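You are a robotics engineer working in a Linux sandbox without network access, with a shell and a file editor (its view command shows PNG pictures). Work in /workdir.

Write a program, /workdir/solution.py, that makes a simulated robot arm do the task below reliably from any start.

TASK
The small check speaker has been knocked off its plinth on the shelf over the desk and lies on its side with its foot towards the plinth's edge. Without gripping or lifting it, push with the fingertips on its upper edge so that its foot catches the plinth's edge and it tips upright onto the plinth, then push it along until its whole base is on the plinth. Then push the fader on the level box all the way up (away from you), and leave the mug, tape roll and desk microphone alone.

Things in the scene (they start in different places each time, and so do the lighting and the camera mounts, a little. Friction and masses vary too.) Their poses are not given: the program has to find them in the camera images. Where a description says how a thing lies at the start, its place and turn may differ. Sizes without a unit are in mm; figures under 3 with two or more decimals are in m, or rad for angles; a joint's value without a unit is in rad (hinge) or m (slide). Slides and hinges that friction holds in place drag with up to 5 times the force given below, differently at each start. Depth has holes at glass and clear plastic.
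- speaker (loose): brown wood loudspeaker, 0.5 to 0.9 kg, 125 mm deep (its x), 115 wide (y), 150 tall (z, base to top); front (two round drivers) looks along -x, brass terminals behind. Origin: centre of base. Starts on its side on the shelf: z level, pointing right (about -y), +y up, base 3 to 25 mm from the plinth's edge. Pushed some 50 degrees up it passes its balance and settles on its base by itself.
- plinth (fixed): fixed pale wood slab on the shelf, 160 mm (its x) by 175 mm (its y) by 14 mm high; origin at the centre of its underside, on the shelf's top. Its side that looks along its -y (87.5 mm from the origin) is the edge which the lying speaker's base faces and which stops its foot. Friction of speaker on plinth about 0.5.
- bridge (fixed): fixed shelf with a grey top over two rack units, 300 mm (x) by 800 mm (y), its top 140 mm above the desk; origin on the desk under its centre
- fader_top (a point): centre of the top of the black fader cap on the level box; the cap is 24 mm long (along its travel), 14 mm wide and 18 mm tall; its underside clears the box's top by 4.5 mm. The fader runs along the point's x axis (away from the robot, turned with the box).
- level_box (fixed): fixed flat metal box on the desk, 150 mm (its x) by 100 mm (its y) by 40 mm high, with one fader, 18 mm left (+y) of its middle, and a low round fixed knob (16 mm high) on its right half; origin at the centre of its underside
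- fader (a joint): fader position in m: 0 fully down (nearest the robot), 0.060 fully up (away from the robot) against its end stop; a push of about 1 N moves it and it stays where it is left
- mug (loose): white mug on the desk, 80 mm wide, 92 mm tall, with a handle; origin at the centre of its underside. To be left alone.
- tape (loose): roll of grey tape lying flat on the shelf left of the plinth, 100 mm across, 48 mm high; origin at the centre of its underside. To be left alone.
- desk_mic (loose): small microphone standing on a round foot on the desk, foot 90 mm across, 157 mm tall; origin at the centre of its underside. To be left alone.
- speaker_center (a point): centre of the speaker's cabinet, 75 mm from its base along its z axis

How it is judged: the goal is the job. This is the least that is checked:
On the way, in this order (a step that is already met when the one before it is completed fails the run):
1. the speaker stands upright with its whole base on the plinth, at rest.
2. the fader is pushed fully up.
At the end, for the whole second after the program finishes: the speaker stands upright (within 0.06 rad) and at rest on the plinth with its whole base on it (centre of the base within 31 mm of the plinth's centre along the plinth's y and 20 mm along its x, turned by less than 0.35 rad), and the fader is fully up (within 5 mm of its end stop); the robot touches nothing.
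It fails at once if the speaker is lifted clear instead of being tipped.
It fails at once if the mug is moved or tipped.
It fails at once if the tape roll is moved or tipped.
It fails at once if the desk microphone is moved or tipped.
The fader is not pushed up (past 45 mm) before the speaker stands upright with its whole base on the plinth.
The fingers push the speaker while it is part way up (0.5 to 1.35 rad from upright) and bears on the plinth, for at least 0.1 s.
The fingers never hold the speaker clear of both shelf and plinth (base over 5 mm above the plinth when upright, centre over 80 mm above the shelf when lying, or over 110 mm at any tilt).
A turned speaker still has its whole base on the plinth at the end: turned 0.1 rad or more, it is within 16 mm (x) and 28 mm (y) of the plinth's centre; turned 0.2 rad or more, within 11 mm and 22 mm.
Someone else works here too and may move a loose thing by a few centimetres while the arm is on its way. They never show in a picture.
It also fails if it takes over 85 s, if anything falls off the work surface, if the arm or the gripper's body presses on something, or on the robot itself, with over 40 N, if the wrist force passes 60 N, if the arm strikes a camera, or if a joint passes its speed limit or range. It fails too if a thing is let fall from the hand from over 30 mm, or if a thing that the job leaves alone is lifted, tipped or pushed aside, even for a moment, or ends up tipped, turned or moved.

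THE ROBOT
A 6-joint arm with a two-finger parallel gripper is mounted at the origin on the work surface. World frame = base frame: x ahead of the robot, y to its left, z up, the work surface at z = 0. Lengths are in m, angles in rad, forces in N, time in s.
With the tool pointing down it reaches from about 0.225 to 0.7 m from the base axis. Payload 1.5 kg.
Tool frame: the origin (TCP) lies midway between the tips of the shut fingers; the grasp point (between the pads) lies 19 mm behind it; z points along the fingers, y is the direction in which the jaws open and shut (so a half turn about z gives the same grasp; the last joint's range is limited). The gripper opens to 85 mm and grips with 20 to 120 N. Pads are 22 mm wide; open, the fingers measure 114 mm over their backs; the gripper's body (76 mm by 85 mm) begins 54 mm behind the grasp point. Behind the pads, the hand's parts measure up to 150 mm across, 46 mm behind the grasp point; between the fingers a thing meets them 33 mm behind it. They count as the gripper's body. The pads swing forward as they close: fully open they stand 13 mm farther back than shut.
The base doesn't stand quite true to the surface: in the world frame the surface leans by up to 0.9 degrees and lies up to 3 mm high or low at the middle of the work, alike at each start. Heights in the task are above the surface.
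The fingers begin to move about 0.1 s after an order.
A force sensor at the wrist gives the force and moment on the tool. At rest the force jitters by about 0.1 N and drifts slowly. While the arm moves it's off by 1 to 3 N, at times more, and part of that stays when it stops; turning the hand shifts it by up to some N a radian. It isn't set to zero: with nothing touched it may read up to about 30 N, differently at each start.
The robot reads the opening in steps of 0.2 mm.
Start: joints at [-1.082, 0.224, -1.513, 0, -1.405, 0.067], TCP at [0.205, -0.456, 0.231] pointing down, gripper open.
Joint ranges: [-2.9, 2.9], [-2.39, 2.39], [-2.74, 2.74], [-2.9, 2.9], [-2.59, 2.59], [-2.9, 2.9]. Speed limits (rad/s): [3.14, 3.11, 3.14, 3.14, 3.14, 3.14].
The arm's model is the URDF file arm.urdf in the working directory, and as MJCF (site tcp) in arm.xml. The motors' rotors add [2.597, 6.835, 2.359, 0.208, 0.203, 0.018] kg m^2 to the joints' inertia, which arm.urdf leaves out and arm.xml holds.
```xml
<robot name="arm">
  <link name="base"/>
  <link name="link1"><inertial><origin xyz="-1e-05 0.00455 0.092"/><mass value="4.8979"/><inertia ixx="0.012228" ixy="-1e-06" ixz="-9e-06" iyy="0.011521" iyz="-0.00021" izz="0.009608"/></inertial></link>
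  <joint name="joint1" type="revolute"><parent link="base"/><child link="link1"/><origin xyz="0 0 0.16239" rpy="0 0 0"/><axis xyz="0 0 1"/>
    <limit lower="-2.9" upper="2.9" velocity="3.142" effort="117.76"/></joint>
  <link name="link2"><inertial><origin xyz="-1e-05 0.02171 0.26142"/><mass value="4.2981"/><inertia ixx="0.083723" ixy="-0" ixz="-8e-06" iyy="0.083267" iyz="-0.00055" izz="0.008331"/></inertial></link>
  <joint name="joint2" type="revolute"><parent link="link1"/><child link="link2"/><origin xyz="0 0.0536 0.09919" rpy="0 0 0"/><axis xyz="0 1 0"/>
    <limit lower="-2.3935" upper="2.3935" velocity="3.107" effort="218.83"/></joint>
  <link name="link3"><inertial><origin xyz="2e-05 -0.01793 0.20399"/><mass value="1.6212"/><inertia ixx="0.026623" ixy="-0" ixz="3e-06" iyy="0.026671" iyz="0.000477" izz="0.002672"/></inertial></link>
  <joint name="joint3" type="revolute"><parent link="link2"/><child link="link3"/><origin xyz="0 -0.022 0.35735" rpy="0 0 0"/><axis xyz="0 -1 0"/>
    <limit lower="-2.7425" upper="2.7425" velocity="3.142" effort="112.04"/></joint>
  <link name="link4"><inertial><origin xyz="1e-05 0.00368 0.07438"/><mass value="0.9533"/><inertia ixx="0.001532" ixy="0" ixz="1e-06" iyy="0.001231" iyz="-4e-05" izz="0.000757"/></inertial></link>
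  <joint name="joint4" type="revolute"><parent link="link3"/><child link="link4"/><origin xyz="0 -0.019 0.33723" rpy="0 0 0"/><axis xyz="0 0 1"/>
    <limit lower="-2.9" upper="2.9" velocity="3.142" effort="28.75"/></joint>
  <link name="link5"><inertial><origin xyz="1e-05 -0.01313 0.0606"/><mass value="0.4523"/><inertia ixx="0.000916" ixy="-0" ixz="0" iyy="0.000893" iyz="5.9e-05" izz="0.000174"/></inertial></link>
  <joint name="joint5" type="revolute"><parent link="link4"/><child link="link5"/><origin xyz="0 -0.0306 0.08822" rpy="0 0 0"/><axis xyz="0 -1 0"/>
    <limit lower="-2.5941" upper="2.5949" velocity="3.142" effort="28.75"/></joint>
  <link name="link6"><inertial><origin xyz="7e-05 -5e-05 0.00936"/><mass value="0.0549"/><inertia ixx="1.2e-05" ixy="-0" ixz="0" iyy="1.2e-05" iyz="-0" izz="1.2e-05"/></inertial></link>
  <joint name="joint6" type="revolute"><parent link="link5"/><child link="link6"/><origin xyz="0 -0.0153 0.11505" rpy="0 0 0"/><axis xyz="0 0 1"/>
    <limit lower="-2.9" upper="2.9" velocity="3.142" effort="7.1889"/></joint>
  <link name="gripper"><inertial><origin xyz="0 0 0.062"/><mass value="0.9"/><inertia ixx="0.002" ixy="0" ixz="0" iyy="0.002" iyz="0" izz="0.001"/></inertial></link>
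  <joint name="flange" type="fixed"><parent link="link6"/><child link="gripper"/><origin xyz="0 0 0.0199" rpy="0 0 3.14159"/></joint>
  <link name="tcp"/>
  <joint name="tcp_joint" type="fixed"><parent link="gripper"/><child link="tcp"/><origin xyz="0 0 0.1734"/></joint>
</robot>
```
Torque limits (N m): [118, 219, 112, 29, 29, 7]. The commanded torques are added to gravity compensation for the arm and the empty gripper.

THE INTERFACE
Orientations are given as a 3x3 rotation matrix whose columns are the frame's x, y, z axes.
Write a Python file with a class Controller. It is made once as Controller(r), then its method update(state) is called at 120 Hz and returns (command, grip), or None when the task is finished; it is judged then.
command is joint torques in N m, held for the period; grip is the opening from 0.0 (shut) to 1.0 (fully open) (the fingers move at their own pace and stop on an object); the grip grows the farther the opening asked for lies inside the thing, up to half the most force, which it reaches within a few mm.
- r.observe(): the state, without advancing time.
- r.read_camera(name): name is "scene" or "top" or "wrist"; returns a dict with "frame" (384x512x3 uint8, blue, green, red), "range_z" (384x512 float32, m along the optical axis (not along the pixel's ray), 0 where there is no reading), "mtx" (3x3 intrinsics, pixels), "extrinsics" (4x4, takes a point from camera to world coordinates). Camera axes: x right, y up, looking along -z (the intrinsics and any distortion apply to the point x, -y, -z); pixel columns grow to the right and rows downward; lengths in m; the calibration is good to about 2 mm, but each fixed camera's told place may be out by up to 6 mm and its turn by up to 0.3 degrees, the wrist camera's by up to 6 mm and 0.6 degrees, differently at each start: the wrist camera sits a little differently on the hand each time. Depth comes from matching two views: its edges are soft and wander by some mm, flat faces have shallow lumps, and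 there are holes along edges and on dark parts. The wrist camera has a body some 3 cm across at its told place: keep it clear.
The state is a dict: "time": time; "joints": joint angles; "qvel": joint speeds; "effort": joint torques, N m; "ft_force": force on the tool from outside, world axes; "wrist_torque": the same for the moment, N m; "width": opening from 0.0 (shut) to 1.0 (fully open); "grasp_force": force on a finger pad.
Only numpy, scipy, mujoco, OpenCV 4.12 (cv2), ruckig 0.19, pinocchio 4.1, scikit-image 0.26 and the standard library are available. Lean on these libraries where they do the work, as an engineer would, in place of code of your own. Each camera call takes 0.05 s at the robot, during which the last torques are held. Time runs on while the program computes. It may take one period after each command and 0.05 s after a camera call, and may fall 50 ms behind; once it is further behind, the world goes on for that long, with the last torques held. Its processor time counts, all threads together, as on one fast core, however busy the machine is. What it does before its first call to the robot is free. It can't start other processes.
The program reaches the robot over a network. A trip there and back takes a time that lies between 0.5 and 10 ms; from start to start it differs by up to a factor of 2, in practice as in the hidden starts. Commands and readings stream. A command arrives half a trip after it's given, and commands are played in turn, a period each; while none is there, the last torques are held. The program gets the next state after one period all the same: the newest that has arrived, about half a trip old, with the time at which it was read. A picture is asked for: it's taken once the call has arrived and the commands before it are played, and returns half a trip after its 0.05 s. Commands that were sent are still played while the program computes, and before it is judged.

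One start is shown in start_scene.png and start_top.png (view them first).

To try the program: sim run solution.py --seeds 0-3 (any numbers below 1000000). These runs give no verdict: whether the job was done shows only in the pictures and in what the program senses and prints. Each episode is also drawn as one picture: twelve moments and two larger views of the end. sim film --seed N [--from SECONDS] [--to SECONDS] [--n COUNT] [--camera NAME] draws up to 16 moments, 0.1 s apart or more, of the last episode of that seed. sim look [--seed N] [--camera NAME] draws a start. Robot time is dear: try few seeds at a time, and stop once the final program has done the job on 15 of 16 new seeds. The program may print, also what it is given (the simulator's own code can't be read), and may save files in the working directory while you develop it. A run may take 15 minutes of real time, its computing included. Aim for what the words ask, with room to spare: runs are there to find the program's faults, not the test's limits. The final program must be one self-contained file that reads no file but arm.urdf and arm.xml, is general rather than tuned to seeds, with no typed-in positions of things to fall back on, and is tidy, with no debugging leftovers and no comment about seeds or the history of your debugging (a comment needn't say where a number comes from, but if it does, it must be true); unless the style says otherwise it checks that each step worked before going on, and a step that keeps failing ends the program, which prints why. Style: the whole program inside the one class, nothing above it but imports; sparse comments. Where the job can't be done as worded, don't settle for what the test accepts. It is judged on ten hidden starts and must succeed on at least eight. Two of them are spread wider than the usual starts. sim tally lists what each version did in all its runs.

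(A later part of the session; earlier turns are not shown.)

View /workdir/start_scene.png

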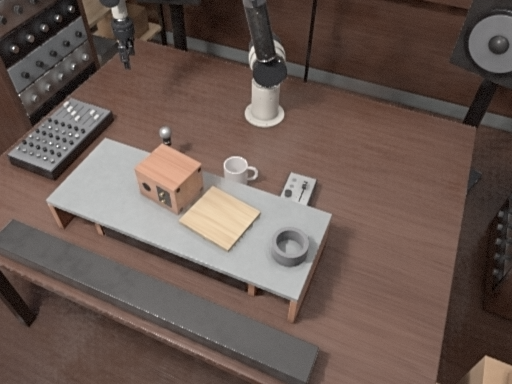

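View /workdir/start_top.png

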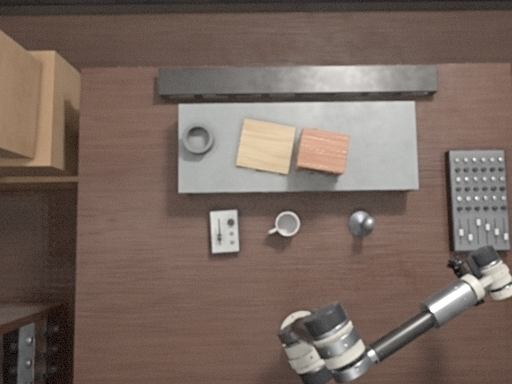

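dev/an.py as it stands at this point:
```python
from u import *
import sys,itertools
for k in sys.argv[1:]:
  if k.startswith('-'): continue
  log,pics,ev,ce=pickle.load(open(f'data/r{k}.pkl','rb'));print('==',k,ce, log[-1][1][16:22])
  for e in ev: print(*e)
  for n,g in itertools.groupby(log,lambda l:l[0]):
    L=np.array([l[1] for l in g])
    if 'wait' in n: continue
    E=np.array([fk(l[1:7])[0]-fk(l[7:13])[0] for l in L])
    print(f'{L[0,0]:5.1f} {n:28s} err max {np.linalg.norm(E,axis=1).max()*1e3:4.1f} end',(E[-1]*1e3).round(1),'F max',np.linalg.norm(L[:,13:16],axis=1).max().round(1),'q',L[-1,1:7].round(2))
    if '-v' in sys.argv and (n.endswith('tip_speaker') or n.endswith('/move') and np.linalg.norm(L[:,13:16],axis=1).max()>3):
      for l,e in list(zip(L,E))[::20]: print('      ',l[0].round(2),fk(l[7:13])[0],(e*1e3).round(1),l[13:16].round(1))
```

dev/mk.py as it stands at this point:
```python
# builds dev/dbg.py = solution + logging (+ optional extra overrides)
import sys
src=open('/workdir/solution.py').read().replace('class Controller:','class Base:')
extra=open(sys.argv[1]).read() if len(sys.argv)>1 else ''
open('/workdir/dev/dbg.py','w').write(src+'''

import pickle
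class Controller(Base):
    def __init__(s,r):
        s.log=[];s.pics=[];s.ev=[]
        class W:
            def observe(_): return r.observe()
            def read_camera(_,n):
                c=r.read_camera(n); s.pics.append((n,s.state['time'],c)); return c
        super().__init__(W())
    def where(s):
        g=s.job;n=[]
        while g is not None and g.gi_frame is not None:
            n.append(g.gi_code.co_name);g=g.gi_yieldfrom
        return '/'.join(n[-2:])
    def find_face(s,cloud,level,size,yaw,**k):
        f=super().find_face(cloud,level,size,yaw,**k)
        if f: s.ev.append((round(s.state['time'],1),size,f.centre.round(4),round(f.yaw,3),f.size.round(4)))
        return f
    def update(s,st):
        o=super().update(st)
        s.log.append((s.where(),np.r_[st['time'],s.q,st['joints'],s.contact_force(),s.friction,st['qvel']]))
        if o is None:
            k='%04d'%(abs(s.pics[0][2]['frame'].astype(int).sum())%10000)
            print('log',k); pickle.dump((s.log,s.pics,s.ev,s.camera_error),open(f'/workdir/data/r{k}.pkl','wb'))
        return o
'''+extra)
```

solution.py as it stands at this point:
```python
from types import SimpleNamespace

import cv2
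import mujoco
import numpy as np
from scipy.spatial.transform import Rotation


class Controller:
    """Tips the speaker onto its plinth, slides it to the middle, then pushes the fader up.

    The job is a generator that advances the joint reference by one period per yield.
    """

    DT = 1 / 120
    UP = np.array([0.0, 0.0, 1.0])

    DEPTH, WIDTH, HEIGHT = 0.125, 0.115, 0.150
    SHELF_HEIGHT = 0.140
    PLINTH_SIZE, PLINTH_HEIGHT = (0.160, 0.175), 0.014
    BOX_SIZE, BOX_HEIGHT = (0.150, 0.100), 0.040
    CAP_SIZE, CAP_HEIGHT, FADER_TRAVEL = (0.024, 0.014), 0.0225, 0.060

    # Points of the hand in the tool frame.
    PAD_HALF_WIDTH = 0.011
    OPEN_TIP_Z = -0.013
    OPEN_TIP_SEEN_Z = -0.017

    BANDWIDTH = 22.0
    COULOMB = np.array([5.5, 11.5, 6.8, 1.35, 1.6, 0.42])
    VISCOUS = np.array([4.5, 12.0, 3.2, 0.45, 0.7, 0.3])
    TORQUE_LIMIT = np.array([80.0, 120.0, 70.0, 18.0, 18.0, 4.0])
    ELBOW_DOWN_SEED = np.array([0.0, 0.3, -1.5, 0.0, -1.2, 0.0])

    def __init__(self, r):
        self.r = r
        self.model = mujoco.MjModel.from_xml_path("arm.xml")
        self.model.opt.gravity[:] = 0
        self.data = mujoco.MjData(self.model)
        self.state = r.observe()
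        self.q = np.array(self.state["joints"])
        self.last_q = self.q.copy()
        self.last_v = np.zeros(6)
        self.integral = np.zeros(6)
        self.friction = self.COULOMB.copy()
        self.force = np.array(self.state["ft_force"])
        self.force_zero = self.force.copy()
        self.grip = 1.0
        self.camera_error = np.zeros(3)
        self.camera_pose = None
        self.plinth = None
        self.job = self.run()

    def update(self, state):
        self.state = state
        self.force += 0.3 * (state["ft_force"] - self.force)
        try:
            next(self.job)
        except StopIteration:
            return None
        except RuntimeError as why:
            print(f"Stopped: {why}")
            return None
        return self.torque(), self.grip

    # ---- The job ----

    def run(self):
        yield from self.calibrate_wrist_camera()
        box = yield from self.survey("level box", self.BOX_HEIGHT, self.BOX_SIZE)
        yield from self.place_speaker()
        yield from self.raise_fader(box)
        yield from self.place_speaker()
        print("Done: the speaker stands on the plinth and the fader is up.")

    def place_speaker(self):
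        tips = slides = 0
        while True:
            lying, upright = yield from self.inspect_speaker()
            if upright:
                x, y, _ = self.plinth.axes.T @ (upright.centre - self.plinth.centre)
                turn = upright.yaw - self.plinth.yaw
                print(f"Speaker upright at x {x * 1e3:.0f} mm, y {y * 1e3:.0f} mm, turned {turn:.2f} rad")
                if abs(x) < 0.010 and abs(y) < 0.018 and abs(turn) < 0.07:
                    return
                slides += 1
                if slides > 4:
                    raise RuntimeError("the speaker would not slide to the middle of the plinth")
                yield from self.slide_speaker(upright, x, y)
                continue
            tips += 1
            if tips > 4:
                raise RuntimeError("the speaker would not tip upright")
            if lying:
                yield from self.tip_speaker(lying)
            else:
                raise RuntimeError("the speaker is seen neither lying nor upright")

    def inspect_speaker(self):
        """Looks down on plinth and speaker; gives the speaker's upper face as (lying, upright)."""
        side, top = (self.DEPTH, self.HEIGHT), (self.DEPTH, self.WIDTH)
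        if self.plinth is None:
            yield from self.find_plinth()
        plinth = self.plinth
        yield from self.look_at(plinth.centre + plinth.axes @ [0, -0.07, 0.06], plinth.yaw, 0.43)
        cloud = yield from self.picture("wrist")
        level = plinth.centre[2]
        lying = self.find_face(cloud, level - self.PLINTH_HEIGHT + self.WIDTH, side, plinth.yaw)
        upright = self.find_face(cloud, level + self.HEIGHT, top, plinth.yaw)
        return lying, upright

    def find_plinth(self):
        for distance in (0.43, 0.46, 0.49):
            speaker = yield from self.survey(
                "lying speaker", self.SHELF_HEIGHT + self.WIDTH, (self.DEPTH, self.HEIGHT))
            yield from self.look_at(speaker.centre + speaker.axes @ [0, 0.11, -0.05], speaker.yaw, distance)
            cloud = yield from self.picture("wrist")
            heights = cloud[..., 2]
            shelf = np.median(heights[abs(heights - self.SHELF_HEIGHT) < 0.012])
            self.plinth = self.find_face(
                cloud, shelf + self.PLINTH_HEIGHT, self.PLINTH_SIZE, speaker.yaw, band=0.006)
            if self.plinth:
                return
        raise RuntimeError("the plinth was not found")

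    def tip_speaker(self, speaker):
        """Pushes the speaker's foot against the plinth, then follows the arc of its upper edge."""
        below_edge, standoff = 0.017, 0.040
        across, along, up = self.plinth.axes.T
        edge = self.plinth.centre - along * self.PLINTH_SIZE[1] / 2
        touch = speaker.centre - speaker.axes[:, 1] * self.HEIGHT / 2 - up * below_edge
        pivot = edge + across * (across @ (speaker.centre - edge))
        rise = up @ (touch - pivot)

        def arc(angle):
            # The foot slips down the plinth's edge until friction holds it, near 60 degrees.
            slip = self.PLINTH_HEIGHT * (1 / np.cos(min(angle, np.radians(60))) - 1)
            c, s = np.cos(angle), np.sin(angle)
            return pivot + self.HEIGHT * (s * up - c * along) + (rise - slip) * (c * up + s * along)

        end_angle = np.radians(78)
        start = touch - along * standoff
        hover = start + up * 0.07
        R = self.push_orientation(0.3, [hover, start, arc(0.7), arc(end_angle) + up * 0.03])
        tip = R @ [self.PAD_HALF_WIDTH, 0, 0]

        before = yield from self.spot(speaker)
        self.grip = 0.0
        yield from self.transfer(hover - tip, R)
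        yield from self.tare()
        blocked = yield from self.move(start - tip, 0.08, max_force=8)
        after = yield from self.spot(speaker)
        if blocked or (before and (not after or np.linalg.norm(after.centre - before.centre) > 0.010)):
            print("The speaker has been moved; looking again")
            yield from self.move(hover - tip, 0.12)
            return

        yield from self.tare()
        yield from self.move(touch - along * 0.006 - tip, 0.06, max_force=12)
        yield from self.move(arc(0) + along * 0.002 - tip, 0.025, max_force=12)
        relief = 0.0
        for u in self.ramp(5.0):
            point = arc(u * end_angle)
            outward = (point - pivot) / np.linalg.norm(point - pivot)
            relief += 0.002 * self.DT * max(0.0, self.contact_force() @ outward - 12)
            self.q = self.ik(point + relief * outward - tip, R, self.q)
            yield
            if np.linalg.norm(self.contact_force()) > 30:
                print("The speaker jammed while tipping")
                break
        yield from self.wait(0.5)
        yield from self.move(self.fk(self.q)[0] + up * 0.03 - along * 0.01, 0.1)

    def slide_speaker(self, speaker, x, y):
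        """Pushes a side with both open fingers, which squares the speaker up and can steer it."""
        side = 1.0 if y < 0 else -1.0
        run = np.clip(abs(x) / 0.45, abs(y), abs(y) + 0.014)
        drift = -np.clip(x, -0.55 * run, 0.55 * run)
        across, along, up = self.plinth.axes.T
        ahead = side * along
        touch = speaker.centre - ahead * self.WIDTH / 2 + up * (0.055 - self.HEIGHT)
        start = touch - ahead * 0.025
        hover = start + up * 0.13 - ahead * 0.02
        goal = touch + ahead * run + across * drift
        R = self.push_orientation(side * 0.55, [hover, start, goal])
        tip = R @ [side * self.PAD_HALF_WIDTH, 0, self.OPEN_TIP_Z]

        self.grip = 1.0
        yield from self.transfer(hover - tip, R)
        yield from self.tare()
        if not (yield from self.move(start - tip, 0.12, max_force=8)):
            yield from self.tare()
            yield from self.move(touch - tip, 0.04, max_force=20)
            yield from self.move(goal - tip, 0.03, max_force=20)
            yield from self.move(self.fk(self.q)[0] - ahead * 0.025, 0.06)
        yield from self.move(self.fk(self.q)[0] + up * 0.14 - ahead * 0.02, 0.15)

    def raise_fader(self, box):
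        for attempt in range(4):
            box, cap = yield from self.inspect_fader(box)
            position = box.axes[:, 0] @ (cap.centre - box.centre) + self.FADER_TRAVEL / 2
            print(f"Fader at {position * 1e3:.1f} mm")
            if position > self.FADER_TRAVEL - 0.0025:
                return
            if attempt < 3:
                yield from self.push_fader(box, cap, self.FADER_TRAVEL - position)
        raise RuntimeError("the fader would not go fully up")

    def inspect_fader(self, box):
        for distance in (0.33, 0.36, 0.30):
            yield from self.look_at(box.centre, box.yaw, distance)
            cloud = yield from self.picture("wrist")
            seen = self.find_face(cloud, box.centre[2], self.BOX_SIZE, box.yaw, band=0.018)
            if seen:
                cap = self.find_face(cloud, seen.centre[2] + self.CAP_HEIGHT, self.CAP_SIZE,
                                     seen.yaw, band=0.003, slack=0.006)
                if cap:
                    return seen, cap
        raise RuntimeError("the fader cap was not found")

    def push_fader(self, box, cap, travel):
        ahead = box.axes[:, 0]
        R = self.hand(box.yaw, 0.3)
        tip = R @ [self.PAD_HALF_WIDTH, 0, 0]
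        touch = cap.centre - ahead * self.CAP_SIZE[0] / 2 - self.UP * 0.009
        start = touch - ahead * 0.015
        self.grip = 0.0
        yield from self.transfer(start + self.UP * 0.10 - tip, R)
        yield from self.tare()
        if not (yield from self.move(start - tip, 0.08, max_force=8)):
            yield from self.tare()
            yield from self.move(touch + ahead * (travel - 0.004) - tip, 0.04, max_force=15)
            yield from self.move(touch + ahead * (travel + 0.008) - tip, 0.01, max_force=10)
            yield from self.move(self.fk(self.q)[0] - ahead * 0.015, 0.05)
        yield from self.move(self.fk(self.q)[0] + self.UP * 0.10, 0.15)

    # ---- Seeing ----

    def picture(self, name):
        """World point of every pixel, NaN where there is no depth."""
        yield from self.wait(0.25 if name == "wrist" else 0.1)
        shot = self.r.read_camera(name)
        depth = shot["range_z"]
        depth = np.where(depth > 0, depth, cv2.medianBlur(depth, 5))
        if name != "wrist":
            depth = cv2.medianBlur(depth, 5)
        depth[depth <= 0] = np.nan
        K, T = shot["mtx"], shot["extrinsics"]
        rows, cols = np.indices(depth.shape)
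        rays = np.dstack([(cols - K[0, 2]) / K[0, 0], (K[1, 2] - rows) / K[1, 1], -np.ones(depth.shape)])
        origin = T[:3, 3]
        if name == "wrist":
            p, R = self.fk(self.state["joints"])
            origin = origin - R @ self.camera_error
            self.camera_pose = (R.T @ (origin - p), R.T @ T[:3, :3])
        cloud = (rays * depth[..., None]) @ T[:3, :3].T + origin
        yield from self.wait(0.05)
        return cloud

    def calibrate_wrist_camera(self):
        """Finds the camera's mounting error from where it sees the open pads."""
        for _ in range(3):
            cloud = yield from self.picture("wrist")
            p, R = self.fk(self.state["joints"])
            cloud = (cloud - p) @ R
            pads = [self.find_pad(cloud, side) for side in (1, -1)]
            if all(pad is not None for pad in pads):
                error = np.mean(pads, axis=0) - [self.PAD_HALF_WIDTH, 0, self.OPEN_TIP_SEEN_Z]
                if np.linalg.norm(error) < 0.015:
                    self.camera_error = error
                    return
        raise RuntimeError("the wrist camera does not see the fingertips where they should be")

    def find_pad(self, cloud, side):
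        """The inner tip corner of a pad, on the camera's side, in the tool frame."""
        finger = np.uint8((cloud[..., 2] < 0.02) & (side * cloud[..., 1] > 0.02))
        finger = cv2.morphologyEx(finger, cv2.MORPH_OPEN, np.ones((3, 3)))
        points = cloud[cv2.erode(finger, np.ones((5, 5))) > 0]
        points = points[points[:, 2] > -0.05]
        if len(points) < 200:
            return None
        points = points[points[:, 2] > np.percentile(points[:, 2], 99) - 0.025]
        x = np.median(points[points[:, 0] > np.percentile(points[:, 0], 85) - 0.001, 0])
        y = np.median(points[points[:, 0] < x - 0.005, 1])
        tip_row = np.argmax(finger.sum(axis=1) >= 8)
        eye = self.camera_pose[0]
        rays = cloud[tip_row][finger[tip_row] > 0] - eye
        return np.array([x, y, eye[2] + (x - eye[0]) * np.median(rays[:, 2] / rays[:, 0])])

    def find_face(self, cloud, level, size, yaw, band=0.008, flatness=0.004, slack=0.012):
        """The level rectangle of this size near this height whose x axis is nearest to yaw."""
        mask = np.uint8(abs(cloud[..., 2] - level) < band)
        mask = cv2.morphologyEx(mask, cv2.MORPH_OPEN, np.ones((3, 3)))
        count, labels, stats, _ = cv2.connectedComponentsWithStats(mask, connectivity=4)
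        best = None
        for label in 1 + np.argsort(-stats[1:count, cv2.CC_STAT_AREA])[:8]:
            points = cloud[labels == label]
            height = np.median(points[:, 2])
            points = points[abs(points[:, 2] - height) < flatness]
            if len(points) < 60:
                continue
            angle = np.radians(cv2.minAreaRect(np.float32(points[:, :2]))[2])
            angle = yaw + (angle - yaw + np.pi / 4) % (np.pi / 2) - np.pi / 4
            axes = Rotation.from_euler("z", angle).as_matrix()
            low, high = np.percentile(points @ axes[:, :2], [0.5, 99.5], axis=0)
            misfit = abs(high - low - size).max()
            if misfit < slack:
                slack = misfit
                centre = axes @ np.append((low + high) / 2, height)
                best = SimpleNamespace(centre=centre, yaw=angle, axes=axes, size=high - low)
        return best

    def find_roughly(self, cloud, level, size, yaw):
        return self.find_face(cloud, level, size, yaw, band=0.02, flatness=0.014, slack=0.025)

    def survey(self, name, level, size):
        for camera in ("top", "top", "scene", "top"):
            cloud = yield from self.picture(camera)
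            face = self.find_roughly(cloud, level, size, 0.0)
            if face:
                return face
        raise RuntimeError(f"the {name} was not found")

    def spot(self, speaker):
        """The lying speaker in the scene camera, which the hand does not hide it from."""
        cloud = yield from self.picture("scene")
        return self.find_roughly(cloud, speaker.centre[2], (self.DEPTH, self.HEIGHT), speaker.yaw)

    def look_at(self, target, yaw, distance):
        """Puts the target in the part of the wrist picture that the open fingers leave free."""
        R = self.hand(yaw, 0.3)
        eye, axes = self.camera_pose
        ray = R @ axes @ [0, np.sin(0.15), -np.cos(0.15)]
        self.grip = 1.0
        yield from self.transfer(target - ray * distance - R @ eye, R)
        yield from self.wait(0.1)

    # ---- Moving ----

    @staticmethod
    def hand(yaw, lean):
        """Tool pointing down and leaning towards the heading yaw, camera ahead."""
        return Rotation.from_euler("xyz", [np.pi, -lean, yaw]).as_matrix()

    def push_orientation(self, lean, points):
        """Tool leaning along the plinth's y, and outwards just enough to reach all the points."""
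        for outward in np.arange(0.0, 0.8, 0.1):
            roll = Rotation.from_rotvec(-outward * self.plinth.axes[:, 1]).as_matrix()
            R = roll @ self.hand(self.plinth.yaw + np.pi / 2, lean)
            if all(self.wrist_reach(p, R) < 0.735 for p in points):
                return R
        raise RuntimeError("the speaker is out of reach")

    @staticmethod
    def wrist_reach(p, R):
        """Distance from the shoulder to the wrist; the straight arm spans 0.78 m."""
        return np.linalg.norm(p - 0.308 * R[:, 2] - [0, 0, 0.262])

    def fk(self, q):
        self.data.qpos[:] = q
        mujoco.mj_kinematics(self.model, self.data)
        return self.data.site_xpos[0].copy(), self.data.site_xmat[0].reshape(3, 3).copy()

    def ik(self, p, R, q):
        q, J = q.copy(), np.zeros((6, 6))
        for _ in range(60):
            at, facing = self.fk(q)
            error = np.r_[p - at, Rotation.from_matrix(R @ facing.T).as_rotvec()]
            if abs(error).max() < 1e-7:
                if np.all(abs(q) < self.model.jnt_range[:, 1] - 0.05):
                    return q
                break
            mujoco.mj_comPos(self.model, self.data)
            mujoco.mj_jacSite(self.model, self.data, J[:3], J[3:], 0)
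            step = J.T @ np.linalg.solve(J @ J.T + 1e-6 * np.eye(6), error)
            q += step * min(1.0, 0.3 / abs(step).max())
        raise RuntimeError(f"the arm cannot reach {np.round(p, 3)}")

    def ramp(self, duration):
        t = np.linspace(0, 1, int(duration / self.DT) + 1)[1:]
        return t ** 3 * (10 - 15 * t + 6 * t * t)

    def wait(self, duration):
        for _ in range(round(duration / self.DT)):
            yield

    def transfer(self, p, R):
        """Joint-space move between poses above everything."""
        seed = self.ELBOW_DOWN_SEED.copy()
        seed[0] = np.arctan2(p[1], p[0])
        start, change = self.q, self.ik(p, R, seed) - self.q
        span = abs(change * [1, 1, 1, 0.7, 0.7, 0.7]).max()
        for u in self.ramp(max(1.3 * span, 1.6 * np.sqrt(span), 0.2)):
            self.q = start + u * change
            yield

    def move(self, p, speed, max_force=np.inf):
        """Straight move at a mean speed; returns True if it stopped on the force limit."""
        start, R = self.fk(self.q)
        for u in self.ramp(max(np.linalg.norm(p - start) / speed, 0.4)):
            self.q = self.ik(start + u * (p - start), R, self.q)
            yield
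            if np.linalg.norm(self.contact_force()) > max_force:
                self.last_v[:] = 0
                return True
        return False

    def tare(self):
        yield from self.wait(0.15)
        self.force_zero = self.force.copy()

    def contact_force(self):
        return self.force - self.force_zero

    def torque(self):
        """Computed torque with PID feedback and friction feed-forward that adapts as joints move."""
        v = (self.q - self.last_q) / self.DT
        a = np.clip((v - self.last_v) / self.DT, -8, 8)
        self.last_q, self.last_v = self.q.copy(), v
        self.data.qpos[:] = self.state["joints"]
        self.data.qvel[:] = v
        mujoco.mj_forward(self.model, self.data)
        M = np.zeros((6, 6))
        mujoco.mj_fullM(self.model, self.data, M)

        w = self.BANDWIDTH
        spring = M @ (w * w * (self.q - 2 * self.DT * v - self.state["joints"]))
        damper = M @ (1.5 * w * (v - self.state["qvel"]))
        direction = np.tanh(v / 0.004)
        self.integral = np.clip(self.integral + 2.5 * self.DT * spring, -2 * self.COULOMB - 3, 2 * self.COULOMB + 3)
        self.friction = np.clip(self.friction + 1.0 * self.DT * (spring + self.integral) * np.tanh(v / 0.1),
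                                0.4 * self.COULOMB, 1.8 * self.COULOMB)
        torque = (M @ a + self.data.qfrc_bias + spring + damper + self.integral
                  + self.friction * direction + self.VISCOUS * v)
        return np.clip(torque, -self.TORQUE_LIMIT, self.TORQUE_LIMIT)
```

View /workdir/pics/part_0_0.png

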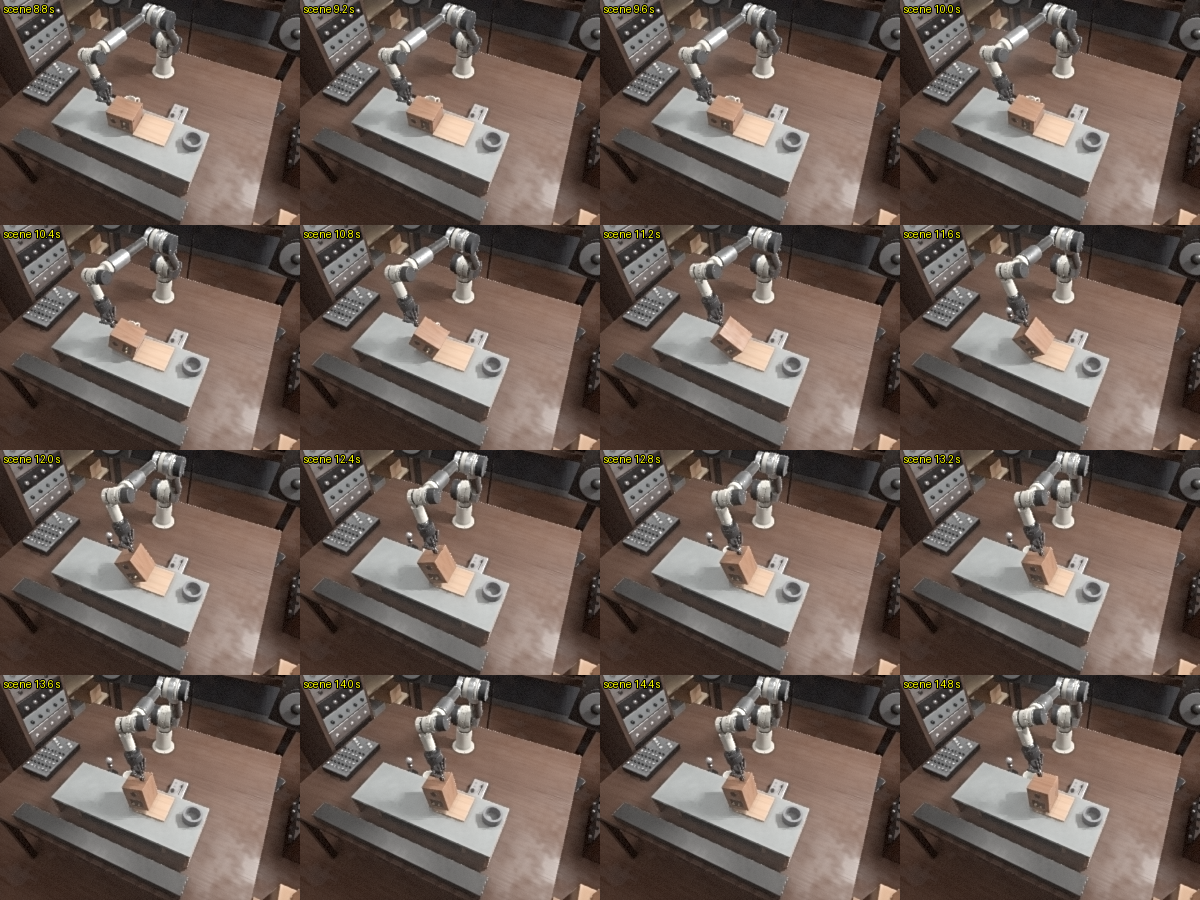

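```bash
cd /workdir; cat > dev/p1.py <<'E'
s=open('solution.py').read()
def rep(a,b):
    global s
    assert s.count(a)==1,a
    s=s.replace(a,b)
def between(a,b,new):
    global s
    i=s.index(a);j=s.index(b,i);s=s[:i]+new+s[j:]
rep("from scipy.spatial","from scipy.optimize import least_squares\nfrom scipy.spatial")
rep("ELBOW_DOWN_SEED = ","IK_SEED = ");rep("self.ELBOW_DOWN_SEED","self.IK_SEED")
rep("""        yield from self.place_speaker()
        yield from self.raise_fader(box)
        yield from self.place_speaker()
""","""        yield from self.find_plinth()
        yield from self.place_speaker(margin=0.008)
        yield from self.raise_fader(box)
        yield from self.place_speaker(margin=0.004)
""")
rep("        self.plinth = None\n","        self.plinth = None\n        self.pivot = None\n")
between("    def place_speaker","    def find_plinth",'''    def place_speaker(self, margin):
        """Works until the speaker is seen upright with its base this far inside the plinth."""
        tips = slides = 0
        while True:
            lying, upright = yield from self.inspect_speaker()
            if upright:
                x, y, _ = self.plinth.axes.T @ (upright.centre - self.plinth.centre)
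                turn = upright.yaw - self.plinth.yaw
                footprint = abs(self.plinth.axes.T @ upright.axes)[:2, :2] @ [self.DEPTH, self.WIDTH]
                room = min((self.PLINTH_SIZE - footprint) / 2 - np.abs([x, y]))
                print(f"Speaker upright at x {x * 1e3:.0f} mm, y {y * 1e3:.0f} mm, turned {turn:.2f} rad")
                if room > (margin if slides < 2 else margin / 2):
                    return
                slides += 1
                if slides > 4:
                    raise RuntimeError("the speaker would not slide to the middle of the plinth")
                yield from self.slide_speaker(upright, x, y, turn)
                continue
            tips += 1
            if tips > 4:
                raise RuntimeError("the speaker would not tip upright")
            if lying:
                yield from self.tip_speaker(lying)
            elif self.pivot is not None:
                yield from self.right_leaning_speaker()
            else:
                raise RuntimeError("the speaker is seen neither lying nor upright")

    def inspect_speaker(self):
        """Looks down on the speaker; gives its upper face as (lying, upright)."""
        plinth, level = self.plinth, self.plinth.centre[2]
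        for offset, distance in ((-0.08, 0.43), (-0.11, 0.49)):
            yield from self.look_at(plinth.centre + plinth.axes @ [0, offset, 0.06], plinth.yaw, distance)
            cloud = yield from self.picture("wrist")
            lying = self.find_face(cloud, level - self.PLINTH_HEIGHT + self.WIDTH,
                                   (self.DEPTH, self.HEIGHT), plinth.yaw)
            upright = self.find_face(cloud, level + self.HEIGHT, (self.DEPTH, self.WIDTH), plinth.yaw)
            if lying or upright:
                break
        return lying, upright

''')
between("        below_edge, standoff","        def arc",'''        across, along, up = self.plinth.axes.T
        heading = speaker.axes[:, 1]
        edge = self.plinth.centre - along * self.PLINTH_SIZE[1] / 2
        touch = speaker.centre - heading * self.HEIGHT / 2 - up * 0.017
        foot = speaker.centre + heading * self.HEIGHT / 2
        gap = max(0.0, (along @ (edge - foot) - abs(across @ heading) * self.DEPTH / 2) / (along @ heading))
        pivot = edge + across * (across @ (foot + gap * heading - edge))
        rise = up @ (touch - pivot)

''')
rep("start = touch - along * standoff","start = touch - heading * 0.040")
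rep("""        yield from self.move(touch - along * 0.006 - tip, 0.06, max_force=12)
        yield from self.move(arc(0) + along * 0.002 - tip, 0.025, max_force=12)
        relief = 0.0
        for u in self.ramp(5.0):
""","""        for point, speed in ((touch - heading * 0.005, 0.06), (touch + heading * gap, 0.025),
                             (arc(0) + along * 0.001, 0.02)):
            yield from self.move(point - tip, speed, max_force=20)
        if np.linalg.norm(self.fk(self.q)[0] + tip - arc(0)) > 0.005:
            print("The speaker stopped short of the plinth's edge; looking again")
            yield from self.withdraw(-heading * 0.02, 0.07)
            return

        self.pivot = pivot
        relief, shortfall = 0.0, self.fk(self.q)[0] + tip - arc(0)
        for u in self.ramp(5.0):
""")
rep("self.ik(point + relief * outward - tip, R, self.q)","self.ik(point + (1 - u) * shortfall + relief * outward - tip, R, self.q)")
rep("""        yield from self.wait(0.5)
        yield from self.move(self.fk(self.q)[0] + up * 0.03 - along * 0.01, 0.1)
""","""        yield from self.move(self.fk(self.q)[0] + outward * 0.04, 0.035)
""")
between("    def slide_speaker","    def raise_fader",'''    def right_leaning_speaker(self):
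        """Finishes a tip that left the speaker propped between the shelf and the plinth's edge."""
        print("The speaker is not level; pushing it the rest of the way")
        along = self.plinth.axes[:, 1]
        goal = self.pivot - along * 0.020 + self.UP * 0.085
        self.pivot = None
        yield from self.push_side(goal - along * 0.110, goal, 1.0)

    def slide_speaker(self, speaker, x, y, turn):
        """Slides towards the plinth's middle, going a little past it if that is needed to steer."""
        side = 1.0 if y < 0 else -1.0
        run = np.clip(max(abs(x) / 0.45, abs(turn) * 0.15), abs(y), abs(y) + 0.014)
        drift = -np.clip(x, -0.55 * run, 0.55 * run)
        across, along, up = self.plinth.axes.T
        touch = speaker.centre - side * speaker.axes[:, 1] * self.WIDTH / 2 + up * (0.055 - self.HEIGHT)
        goal = speaker.centre + side * along * (run - self.WIDTH / 2) + across * drift
        goal[2] = touch[2] + 0.001
        yield from self.push_side(touch, goal, side)

    def push_side(self, touch, goal, side):
        """Pushes along the plinth's y with both open fingers, which keeps the speaker square."""
        ahead = side * self.plinth.axes[:, 1]
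        start = touch - ahead * 0.025
        hover = start + self.UP * 0.13 - ahead * 0.02
        R = self.push_orientation(side * 0.55, [hover, start, goal])
        tip = R @ [side * self.PAD_HALF_WIDTH, 0, self.OPEN_TIP_Z]
        self.grip = 1.0
        yield from self.transfer(hover - tip, R)
        yield from self.tare()
        if not (yield from self.move(start - tip, 0.12, max_force=8)):
            yield from self.tare()
            yield from self.move(touch - tip, 0.04, max_force=20)
            yield from self.move(goal - tip, 0.03, max_force=20)
        yield from self.withdraw(-ahead * 0.03, hover[2] - tip[2] - self.fk(self.q)[0][2])

''')
rep("""            yield from self.move(self.fk(self.q)[0] - ahead * 0.015, 0.05)
        yield from self.move(self.fk(self.q)[0] + self.UP * 0.10, 0.15)
""","""        yield from self.withdraw(-ahead * 0.015, 0.10)
""")
rep("    def tare(self):",'''    def withdraw(self, back, height):
        yield from self.move(self.fk(self.q)[0] + back, 0.06)
        yield from self.move(self.fk(self.q)[0] + self.UP * height, 0.15)

    def tare(self):''')
between("        best = None\n","    def find_roughly",'''        best = None
        for label in 1 + np.argsort(-stats[1:count, cv2.CC_STAT_AREA])[:8]:
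            patch = labels == label
            height = np.median(cloud[patch, 2])
            patch &= abs(cloud[..., 2] - height) < flatness
            if patch.sum() < 60:
                continue
            contours, _ = cv2.findContours(np.uint8(patch), cv2.RETR_EXTERNAL, cv2.CHAIN_APPROX_NONE)
            cols, rows = max(contours, key=len)[:, 0].T
            outline = cloud[rows, cols, :2]
            centre, _, angle = cv2.minAreaRect(np.float32(outline))
            angle = yaw + (np.radians(angle) - yaw + np.pi / 4) % (np.pi / 2) - np.pi / 4
            extent = np.ptp(self.turned(outline, -angle), axis=0)
            misfit = abs(extent - size).max()
            if misfit < slack:
                slack, best = misfit, (outline, height, np.r_[centre, angle, extent])
        return best and self.fit_rectangle(*best)

    def fit_rectangle(self, outline, height, guess):
        def distances(p):
            return (abs(self.turned(outline - p[:2], -p[2])) - p[3:] / 2).max(axis=1)

        x, y, yaw = least_squares(distances, guess, loss="soft_l1", f_scale=0.001, max_nfev=15).x[:3]
        axes = Rotation.from_euler("z", yaw).as_matrix()
        return SimpleNamespace(centre=np.array([x, y, height]), yaw=yaw, axes=axes)

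    @staticmethod
    def turned(points, angle):
        c, s = np.cos(angle), np.sin(angle)
        return points @ np.array([[c, s], [-s, c]])

''')
between("        R = self.hand(yaw, 0.3)\n        eye","        yield from self.wait(0.1)\n\n    # ---- Moving",'''        eye, axes = self.camera_pose
        ray = axes @ [0, np.sin(0.15), -np.cos(0.15)]
        for lean in np.arange(0.3, 0.8, 0.1):
            R = self.hand(yaw, lean)
            p = target - R @ (ray * distance + eye)
            if self.within_reach(p, R):
                break
        self.grip = 1.0
        yield from self.transfer(p, R)
''')
rep("self.wrist_reach(p, R) < 0.735","self.within_reach(p, R)")
between("    def wrist_reach","    def fk",'''    def within_reach(p, R):
        """Whether the wrist stays well inside the 0.78 m that the straight arm spans."""
        return np.linalg.norm(p - 0.308 * R[:, 2] - [0, 0, 0.262]) < 0.735

''')
open('solution.py','w').write(s)
E
python3 dev/p1.py; sed -i 's/,f.size.round(4)//' dev/mk.py; python3 dev/mk.py; sim run dev/dbg.py --seeds 1-4 | tee out.txt; python3 dev/an.py $(grep -oP 'log \K\d+' out.txt)
```

```text
seed 1: ran (39.29 s)
  peaks (forces smoothed over 0.04 s; joint_speed as a share of its limit): {'wrist_N': 12.78, 'joint_speed': 0.63}
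  printed:
    Speaker upright at x -3 mm, y -58 mm, turned -0.00 rad
    Speaker upright at x -2 mm, y -3 mm, turned 0.01 rad
    Fader at 4.1 mm
    Fader at 59.4 mm
    Speaker upright at x -1 mm, y -3 mm, turned 0.01 rad
    Done: the speaker stands on the plinth and the fader is up.
    log 0742
seed 2: ran (39.09 s)
  peaks (forces smoothed over 0.04 s; joint_speed as a share of its limit): {'wrist_N': 15.36, 'joint_speed': 0.63}
  printed:
    Speaker upright at x -10 mm, y -56 mm, turned 0.00 rad
    Speaker upright at x -2 mm, y -5 mm, turned -0.00 rad
    Fader at 8.0 mm
    Fader at 59.8 mm
    Speaker upright at x -2 mm, y -5 mm, turned -0.00 rad
    Done: the speaker stands on the plinth and the fader is up.
    log 1478
seed 3: ran (38.39 s)
  peaks (forces smoothed over 0.04 s; joint_speed as a share of its limit): {'wrist_N': 13.79, 'joint_speed': 0.62}
  printed:
    Speaker upright at x -8 mm, y -56 mm, turned -0.00 rad
    Speaker upright at x -1 mm, y -2 mm, turned 0.00 rad
    Fader at 14.3 mm
    Fader at 59.9 mm
    Speaker upright at x -1 mm, y -3 mm, turned 0.00 rad
    Done: the speaker stands on the plinth and the fader is up.
    log 7777
seed 4: ran (38.6 s)
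  peaks (forces smoothed over 0.04 s; joint_speed as a share of its limit): {'wrist_N': 14.67, 'joint_speed': 0.63}
  printed:
    Speaker upright at x -9 mm, y -54 mm, turned -0.01 rad
    Speaker upright at x -1 mm, y -3 mm, turned 0.01 rad
    Fader at 3.9 mm
    Fader at 60.1 mm
    Speaker upright at x -1 mm, y -3 mm, turned 0.01 rad
    Done: the speaker stands on the plinth and the fader is up.
    log 0436
seed 1 drawn, picture: /workdir/pics/film_19_1.png
seed 2 drawn, picture: /workdir/pics/film_19_2.png
seed 3 drawn, picture: /workdir/pics/film_19_3.png
seed 4 drawn, picture: /workdir/pics/film_19_4.png
4 run
== 0742 [-0.0019 -0.003  -0.0006] [ 6.9194 13.7993  8.0666  1.4396  1.7516  0.4268]
0.6 (0.15, 0.1) [0.4025 0.2178 0.0464] -0.088
0.8 (0.125, 0.15) [ 0.6691 -0.1566  0.2556] 0.163
2.8 (0.16, 0.175) [0.65   0.0061 0.1556] 0.138
3.7 (0.125, 0.15) [ 0.6715 -0.1675  0.2553] 0.146
3.9 (0.125, 0.15) [ 0.6751 -0.1661  0.2475] 0.142
7.1 (0.125, 0.15) [ 0.6759 -0.1681  0.2477] 0.148
17.4 (0.125, 0.115) [ 0.6548 -0.0517  0.3049] 0.138
26.9 (0.125, 0.115) [0.6489 0.0027 0.3053] 0.144
29.1 (0.15, 0.1) [0.4052 0.208  0.0435] -0.076
29.1 (0.024, 0.014) [0.3807 0.2279 0.0652] -0.06
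35.8 (0.15, 0.1) [0.4051 0.208  0.0435] -0.076
35.8 (0.024, 0.014) [0.4357 0.2234 0.0649] -0.075
38.0 (0.125, 0.115) [0.6494 0.0029 0.3052] 0.145
  0.8 look_at/transfer             err max 13.0 end [-0.2 -0.5  0.1] F max 6.2 q [-0.07  0.21 -0.98  0.07 -1.66 -0.21]
  2.8 look_at/transfer             err max  1.8 end [ 0.3 -0.8 -0.1] F max 4.9 q [-0.1   0.25 -0.9   0.07 -1.7  -0.22]
  3.9 tip_speaker/transfer         err max  5.2 end [-0.  -0.1  0.1] F max 7.3 q [-0.61  0.77 -0.67  0.63 -1.48 -2.39]
  6.0 tip_speaker/move             err max  2.8 end [-0.1 -0.2 -0.2] F max 1.0 q [-0.61  0.77 -0.83  0.64 -1.35 -2.49]
  7.2 tip_speaker/move             err max  2.6 end [0.7 1.2 0.2] F max 3.0 q [-0.55  0.65 -1.02  0.64 -1.26 -2.48]
  8.9 place_speaker/tip_speaker    err max  1.5 end [-0.3 -0.9 -0.5] F max 12.9 q [-0.27  0.31 -1.31  0.56 -1.14 -2.21]
 13.9 tip_speaker/move             err max  5.7 end [0.3 0.7 0.8] F max 12.3 q [-0.26  0.29 -1.24  0.54 -1.21 -2.15]
 15.1 look_at/transfer             err max  2.9 end [0.1 0.2 0.3] F max 5.6 q [-0.1   0.25 -0.9   0.07 -1.7  -0.22]
 17.4 push_side/transfer           err max  3.6 end [ 0.1 -0.3  0.1] F max 5.9 q [-0.49  0.73 -0.71  0.73 -1.65 -2.26]
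 19.4 push_side/move               err max  4.1 end [ 0.1  0.2 -0.1] F max 1.4 q [-0.47  0.73 -1.02  0.74 -1.4  -2.45]
 20.7 push_side/move               err max  2.2 end [0.6 0.6 0.6] F max 4.1 q [-0.35  0.6  -1.21  0.75 -1.28 -2.41]
 23.2 withdraw/move                err max  4.7 end [-0.  -0.2  0.1] F max 2.3 q [-0.39  0.58 -0.92  0.72 -1.53 -2.24]
 24.6 look_at/transfer             err max  3.3 end [0.1 0.2 0.3] F max 6.1 q [-0.1   0.25 -0.9   0.07 -1.7  -0.22]
 26.9 look_at/transfer             err max  9.7 end [ 0.3 -0.1  0.3] F max 7.0 q [ 0.91 -0.21 -2.05 -0.28 -1.15  1.1 ]
 29.1 push_fader/transfer          err max  3.6 end [ 0.2 -0.2 -0.8] F max 6.1 q [ 0.85 -0.13 -2.14 -0.29 -0.97  1.07]
 29.8 push_fader/move              err max  2.6 end [ 0.  -0.2 -0. ] F max 1.0 q [ 0.84  0.05 -2.25 -0.38 -0.69  1.19]
 31.2 push_fader/move              err max  1.9 end [0.8 0.4 0.2] F max 8.9 q [ 0.69  0.19 -2.09 -0.34 -0.67  1.01]
 33.5 withdraw/move                err max  4.9 end [-0.2  0.   0.5] F max 10.9 q [ 0.72 -0.   -2.02 -0.27 -0.93  0.94]
 34.6 look_at/transfer             err max  4.0 end [-0.2 -0.2  0. ] F max 1.6 q [ 0.89 -0.23 -2.07 -0.27 -1.13  1.06]
 35.8 look_at/transfer             err max  9.5 end [-0.   0.4 -0.3] F max 1.6 q [-0.1   0.25 -0.9   0.07 -1.7  -0.22]
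 38.0                              err max  0.4 end [-0.   0.3 -0.3] F max 0.6 q [-0.1   0.25 -0.9   0.07 -1.7  -0.22]
== 1478 [-0.0042  0.0018  0.0017] [ 6.9069 12.6795  7.8208  1.4141  1.7553  0.427 ]
0.6 (0.15, 0.1) [0.3361 0.3065 0.0473] 0.214
0.8 (0.125, 0.15) [ 0.5217 -0.0937  0.2592] -0.122
3.0 (0.16, 0.175) [0.5451 0.0821 0.1558] -0.126
3.8 (0.125, 0.15) [ 0.5105 -0.0959  0.2564] -0.13
4.0 (0.125, 0.15) [ 0.51   -0.0881  0.2485] -0.143
7.2 (0.125, 0.15) [ 0.5112 -0.0891  0.2481] -0.129
17.7 (0.125, 0.115) [0.5282 0.0281 0.3055] -0.125
27.2 (0.125, 0.115) [0.5428 0.077  0.3056] -0.131
29.2 (0.15, 0.1) [0.3262 0.3052 0.0443] 0.192
29.2 (0.024, 0.014) [0.3012 0.3186 0.0656] 0.164
35.8 (0.15, 0.1) [0.3263 0.3052 0.0443] 0.19
35.8 (0.024, 0.014) [0.3522 0.3282 0.0658] 0.179
37.8 (0.125, 0.115) [0.5427 0.077  0.3056] -0.13
  0.8 look_at/transfer             err max 11.8 end [ 0.1 -0.6 -0. ] F max 3.0 q [ 0.24 -0.12 -1.33 -0.1  -1.65  0.34]
  3.0 look_at/transfer             err max  0.7 end [-0.1 -0.5  0.1] F max 2.2 q [ 0.2  -0.13 -1.33 -0.1  -1.66  0.31]
  4.0 tip_speaker/transfer         err max  5.1 end [-0.1  0.1  0.1] F max 3.1 q [-0.52  0.43 -1.08  0.28 -1.74 -1.93]
  6.2 tip_speaker/move             err max  2.8 end [ 0.1  0.2 -0.3] F max 1.1 q [-0.52  0.44 -1.23  0.28 -1.59 -1.97]
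  7.4 tip_speaker/move             err max  2.3 end [0.5 1.3 0.1] F max 4.7 q [-0.42  0.37 -1.32  0.29 -1.54 -1.88]
  9.3 place_speaker/tip_speaker    err max  1.9 end [-0.1  0.1  0.1] F max 15.2 q [-0.07  0.26 -1.26  0.3  -1.6  -1.5 ]
 14.3 tip_speaker/move             err max  2.7 end [ 0.2  0.4 -0.4] F max 6.3 q [-0.05  0.27 -1.16  0.3  -1.68 -1.46]
 15.4 look_at/transfer             err max  2.9 end [ 0.3  0.2 -0.1] F max 2.1 q [ 0.2  -0.13 -1.33 -0.1  -1.66  0.31]
 17.7 push_side/transfer           err max  3.4 end [-0.2 -0.   0.1] F max 3.0 q [-0.4   0.35 -1.19  0.54 -1.74 -1.79]
 19.8 push_side/move               err max  4.0 end [-0.   0.1 -0.2] F max 1.3 q [-0.36  0.39 -1.44  0.54 -1.46 -1.91]
 21.0 push_side/move               err max  2.7 end [1.  0.6 0.8] F max 5.3 q [-0.21  0.37 -1.47  0.56 -1.39 -1.78]
 23.5 withdraw/move                err max  5.0 end [-0.  -1.   0.1] F max 5.2 q [-0.27  0.32 -1.22  0.55 -1.66 -1.68]
 24.9 look_at/transfer             err max  3.3 end [ 0.5  0.2 -0.1] F max 1.9 q [ 0.2  -0.13 -1.33 -0.1  -1.66  0.31]
 27.2 look_at/transfer             err max  9.6 end [ 0.4 -0.2  0.4] F max 2.9 q [ 1.14 -0.25 -2.09 -0.26 -1.13  1.02]
 29.2 push_fader/transfer          err max  3.6 end [ 0.1  0.1 -0.9] F max 2.6 q [ 1.13 -0.14 -2.15 -0.29 -0.97  1.08]
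 29.9 push_fader/move              err max  2.6 end [ 0.1 -0.2 -0. ] F max 0.7 q [ 1.12  0.03 -2.27 -0.38 -0.69  1.2 ]
 31.3 push_fader/move              err max  2.4 end [0.7 0.5 0.2] F max 9.9 q [ 0.98  0.16 -2.12 -0.34 -0.67  1.04]
 33.5 withdraw/move                err max  4.8 end [-0.2  0.1  0.5] F max 13.6 q [ 1.01 -0.03 -2.04 -0.27 -0.94  0.96]
 34.5 look_at/transfer             err max  4.0 end [ 0.3 -0.3  0.2] F max 1.2 q [ 1.17 -0.26 -2.11 -0.27 -1.14  1.08]
 35.8 look_at/transfer             err max  9.4 end [ 0.1  0.4 -0.4] F max 2.3 q [ 0.2  -0.13 -1.33 -0.1  -1.66  0.31]
 37.8                              err max  0.5 end [ 0.1  0.4 -0.3] F max 0.2 q [ 0.2  -0.13 -1.33 -0.1  -1.66  0.31]
== 7777 [ 0.0006  0.0013 -0.0018] [ 6.9069 12.8665  7.8636  1.4209  1.76    0.427 ]
0.6 (0.15, 0.1) [0.3517 0.3075 0.0467] 0.243
0.8 (0.125, 0.15) [ 0.5589 -0.0971  0.2584] -0.021
3.0 (0.16, 0.175) [0.5667 0.0817 0.1546] -0.007
3.8 (0.125, 0.15) [ 0.557  -0.0901  0.2545] -0.005
4.0 (0.125, 0.15) [ 0.559  -0.0932  0.2522] -0.037
7.1 (0.125, 0.15) [ 0.5608 -0.0935  0.2521] 0.002
17.1 (0.125, 0.115) [0.5584 0.0255 0.3046] -0.011
26.5 (0.125, 0.115) [0.5659 0.0793 0.3051] -0.003
28.5 (0.15, 0.1) [0.3471 0.314  0.0432] 0.243
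28.5 (0.024, 0.014) [0.3276 0.3276 0.0648] 0.222
35.1 (0.15, 0.1) [0.3472 0.3139 0.0431] 0.244
35.1 (0.024, 0.014) [0.3719 0.3385 0.0646] 0.268
37.1 (0.125, 0.115) [0.5659 0.0791 0.3051] -0.002
  0.8 look_at/transfer             err max 12.1 end [ 0.1 -0.7 -0. ] F max 2.5 q [ 0.17 -0.06 -1.27 -0.06 -1.63  0.18]
  3.0 look_at/transfer             err max  0.9 end [ 0.3 -0.4  0.3] F max 2.2 q [ 0.13 -0.04 -1.23 -0.04 -1.65  0.12]
  4.0 tip_speaker/transfer         err max  5.4 end [-0.1  0.1  0.2] F max 3.0 q [-0.45  0.63 -0.79  0.28 -1.84 -1.96]
  6.0 tip_speaker/move             err max  2.8 end [ 0.   0.1 -0.1] F max 0.9 q [-0.45  0.62 -0.97  0.27 -1.68 -2.01]
  7.3 tip_speaker/move             err max  2.1 end [-0.6  1.9  0. ] F max 7.4 q [-0.38  0.55 -1.08  0.28 -1.62 -1.95]
  8.8 place_speaker/tip_speaker    err max  2.5 end [-0.5  0.1 -0. ] F max 14.0 q [-0.07  0.39 -1.11  0.3  -1.66 -1.61]
 13.8 tip_speaker/move             err max  5.9 end [ 0.3  1.1 -0.1] F max 12.3 q [-0.05  0.4  -1.01  0.3  -1.75 -1.57]
 14.9 look_at/transfer             err max  3.0 end [ 0.2  0.1 -0.1] F max 1.9 q [ 0.13 -0.04 -1.23 -0.04 -1.65  0.12]
 17.1 push_side/transfer           err max  3.6 end [-0.1 -0.1  0.1] F max 2.8 q [-0.36  0.53 -0.95  0.53 -1.83 -1.83]
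 19.1 push_side/move               err max  3.9 end [0.1 0.4 0. ] F max 1.7 q [-0.33  0.55 -1.23  0.52 -1.56 -1.96]
 20.4 push_side/move               err max  2.9 end [0.1 0.4 0.4] F max 6.4 q [-0.2   0.5  -1.29  0.54 -1.48 -1.85]
 22.9 withdraw/move                err max  5.1 end [ 0.1 -0.7  0.3] F max 2.9 q [-0.25  0.47 -1.03  0.54 -1.76 -1.74]
 24.3 look_at/transfer             err max  3.4 end [ 0.2  0.2 -0.2] F max 2.2 q [ 0.13 -0.04 -1.23 -0.04 -1.65  0.12]
 26.5 look_at/transfer             err max  9.8 end [ 0.4 -0.2  0.4] F max 3.3 q [ 1.08 -0.23 -2.06 -0.25 -1.12  0.93]
 28.5 push_fader/transfer          err max  3.7 end [ 0.2  0.  -0.7] F max 2.2 q [ 1.06 -0.09 -2.1  -0.27 -0.94  0.96]
 29.3 push_fader/move              err max  2.6 end [ 0.1 -0.2 -0. ] F max 1.7 q [ 1.06  0.08 -2.21 -0.35 -0.67  1.07]
 30.7 push_fader/move              err max  2.2 end [0.6 0.6 0.3] F max 9.9 q [ 0.94  0.21 -2.06 -0.32 -0.66  0.93]
 32.8 withdraw/move                err max  4.8 end [-0.2  0.1  0.5] F max 13.2 q [ 0.97  0.02 -1.99 -0.25 -0.92  0.86]
 33.8 look_at/transfer             err max  3.9 end [ 0.3 -0.4  0.2] F max 1.3 q [ 1.11 -0.22 -2.06 -0.25 -1.11  0.95]
 35.1 look_at/transfer             err max  9.8 end [ 0.1  0.4 -0.4] F max 2.4 q [ 0.13 -0.04 -1.23 -0.04 -1.65  0.12]
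 37.1                              err max  0.5 end [ 0.1  0.4 -0.3] F max 0.3 q [ 0.13 -0.04 -1.23 -0.04 -1.65  0.12]
== 0436 [0.0014 0.0012 0.0036] [ 6.5938 13.0741  7.9336  1.4145  1.7749  0.4298]
0.6 (0.15, 0.1) [0.3359 0.366  0.041 ] 0.588
0.8 (0.125, 0.15) [0.5689 0.0363 0.2524] 0.12
3.2 (0.16, 0.175) [0.56   0.2065 0.1551] 0.128
4.0 (0.125, 0.15) [0.5743 0.0389 0.2553] 0.143
4.2 (0.125, 0.15) [0.5712 0.0369 0.2578] 0.132
7.4 (0.125, 0.15) [0.5708 0.038  0.258 ] 0.135
17.3 (0.125, 0.115) [0.5585 0.1521 0.3048] 0.119
26.6 (0.125, 0.115) [0.5597 0.203  0.305 ] 0.137
28.6 (0.15, 0.1) [0.3368 0.3676 0.0429] 0.598
28.6 (0.024, 0.014) [0.3054 0.3675 0.0644] 0.595
35.4 (0.15, 0.1) [0.3367 0.3675 0.043 ] 0.601
35.4 (0.024, 0.014) [0.3516 0.399  0.0642] 0.629
37.3 (0.125, 0.115) [0.5596 0.203  0.305 ] 0.134
  0.8 look_at/transfer             err max 12.9 end [ 0.2 -0.7 -0. ] F max 4.2 q [ 0.44 -0.02 -1.25 -0.09 -1.62  0.3 ]
  3.2 look_at/transfer             err max  1.6 end [ 0.6 -0.4  0.2] F max 4.1 q [ 0.37  0.02 -1.19 -0.07 -1.64  0.23]
  4.2 tip_speaker/transfer         err max  5.2 end [-0.1  0.1  0.2] F max 6.0 q [-0.23  0.61 -0.82  0.29 -1.81 -1.88]
  6.3 tip_speaker/move             err max  2.8 end [ 0.   0.1 -0.1] F max 1.0 q [-0.23  0.6  -1.    0.28 -1.65 -1.93]
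  7.5 tip_speaker/move             err max  2.0 end [-0.2  1.1  0.1] F max 5.2 q [-0.16  0.54 -1.09  0.29 -1.6  -1.87]
  8.9 place_speaker/tip_speaker    err max  1.9 end [-0.4  0.   0.1] F max 15.2 q [ 0.15  0.43 -1.05  0.3  -1.65 -1.52]
 13.9 tip_speaker/move             err max  4.0 end [ 0.1  1.  -0.1] F max 10.2 q [ 0.17  0.44 -0.95  0.3  -1.74 -1.48]
 15.1 look_at/transfer             err max  2.9 end [ 0.1  0.2 -0.1] F max 4.5 q [ 0.37  0.02 -1.19 -0.07 -1.64  0.23]
 17.3 push_side/transfer           err max  3.5 end [-0.1 -0.1  0.1] F max 4.1 q [-0.14  0.52 -0.97  0.54 -1.79 -1.76]
 19.3 push_side/move               err max  3.9 end [-0.1  0.  -0.2] F max 1.3 q [-0.11  0.54 -1.24  0.53 -1.51 -1.88]
 20.5 push_side/move               err max  2.8 end [0.2 0.8 0.6] F max 5.0 q [ 0.02  0.52 -1.27  0.55 -1.44 -1.77]
 23.0 withdraw/move                err max  4.9 end [ 0.2 -1.   0.1] F max 3.9 q [-0.03  0.49 -1.01  0.55 -1.72 -1.66]
 24.3 look_at/transfer             err max  3.3 end [ 0.1  0.2 -0.2] F max 3.9 q [ 0.37  0.02 -1.19 -0.07 -1.64  0.23]
 26.6 look_at/transfer             err max  9.4 end [ 0.4 -0.1  0.4] F max 4.2 q [ 1.08 -0.2  -2.06 -0.16 -1.03  0.56]
 28.6 push_fader/transfer          err max  3.3 end [ 0.1  0.2 -0.9] F max 3.7 q [ 1.07 -0.1  -2.1  -0.17 -0.88  0.56]
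 29.2 push_fader/move              err max  2.6 end [ 0.3 -0.3 -0. ] F max 1.2 q [ 1.07  0.07 -2.21 -0.24 -0.6   0.65]
 30.6 push_fader/move              err max  2.6 end [2.  1.5 0.7] F max 10.0 q [ 0.99  0.25 -2.   -0.19 -0.62  0.53]
 33.0 withdraw/move                err max  5.0 end [-0.5  0.5  0.6] F max 11.0 q [ 1.    0.06 -1.94 -0.15 -0.87  0.49]
 34.1 look_at/transfer             err max  3.7 end [-0.1 -0.2 -0.1] F max 1.3 q [ 1.07 -0.2  -2.05 -0.16 -1.03  0.54]
 35.4 look_at/transfer             err max  9.4 end [ 0.   0.4 -0.4] F max 2.1 q [ 0.37  0.02 -1.19 -0.07 -1.64  0.23]
 37.3                              err max  0.5 end [ 0.   0.4 -0.3] F max 1.3 q [ 0.37  0.02 -1.19 -0.07 -1.64  0.23]
```

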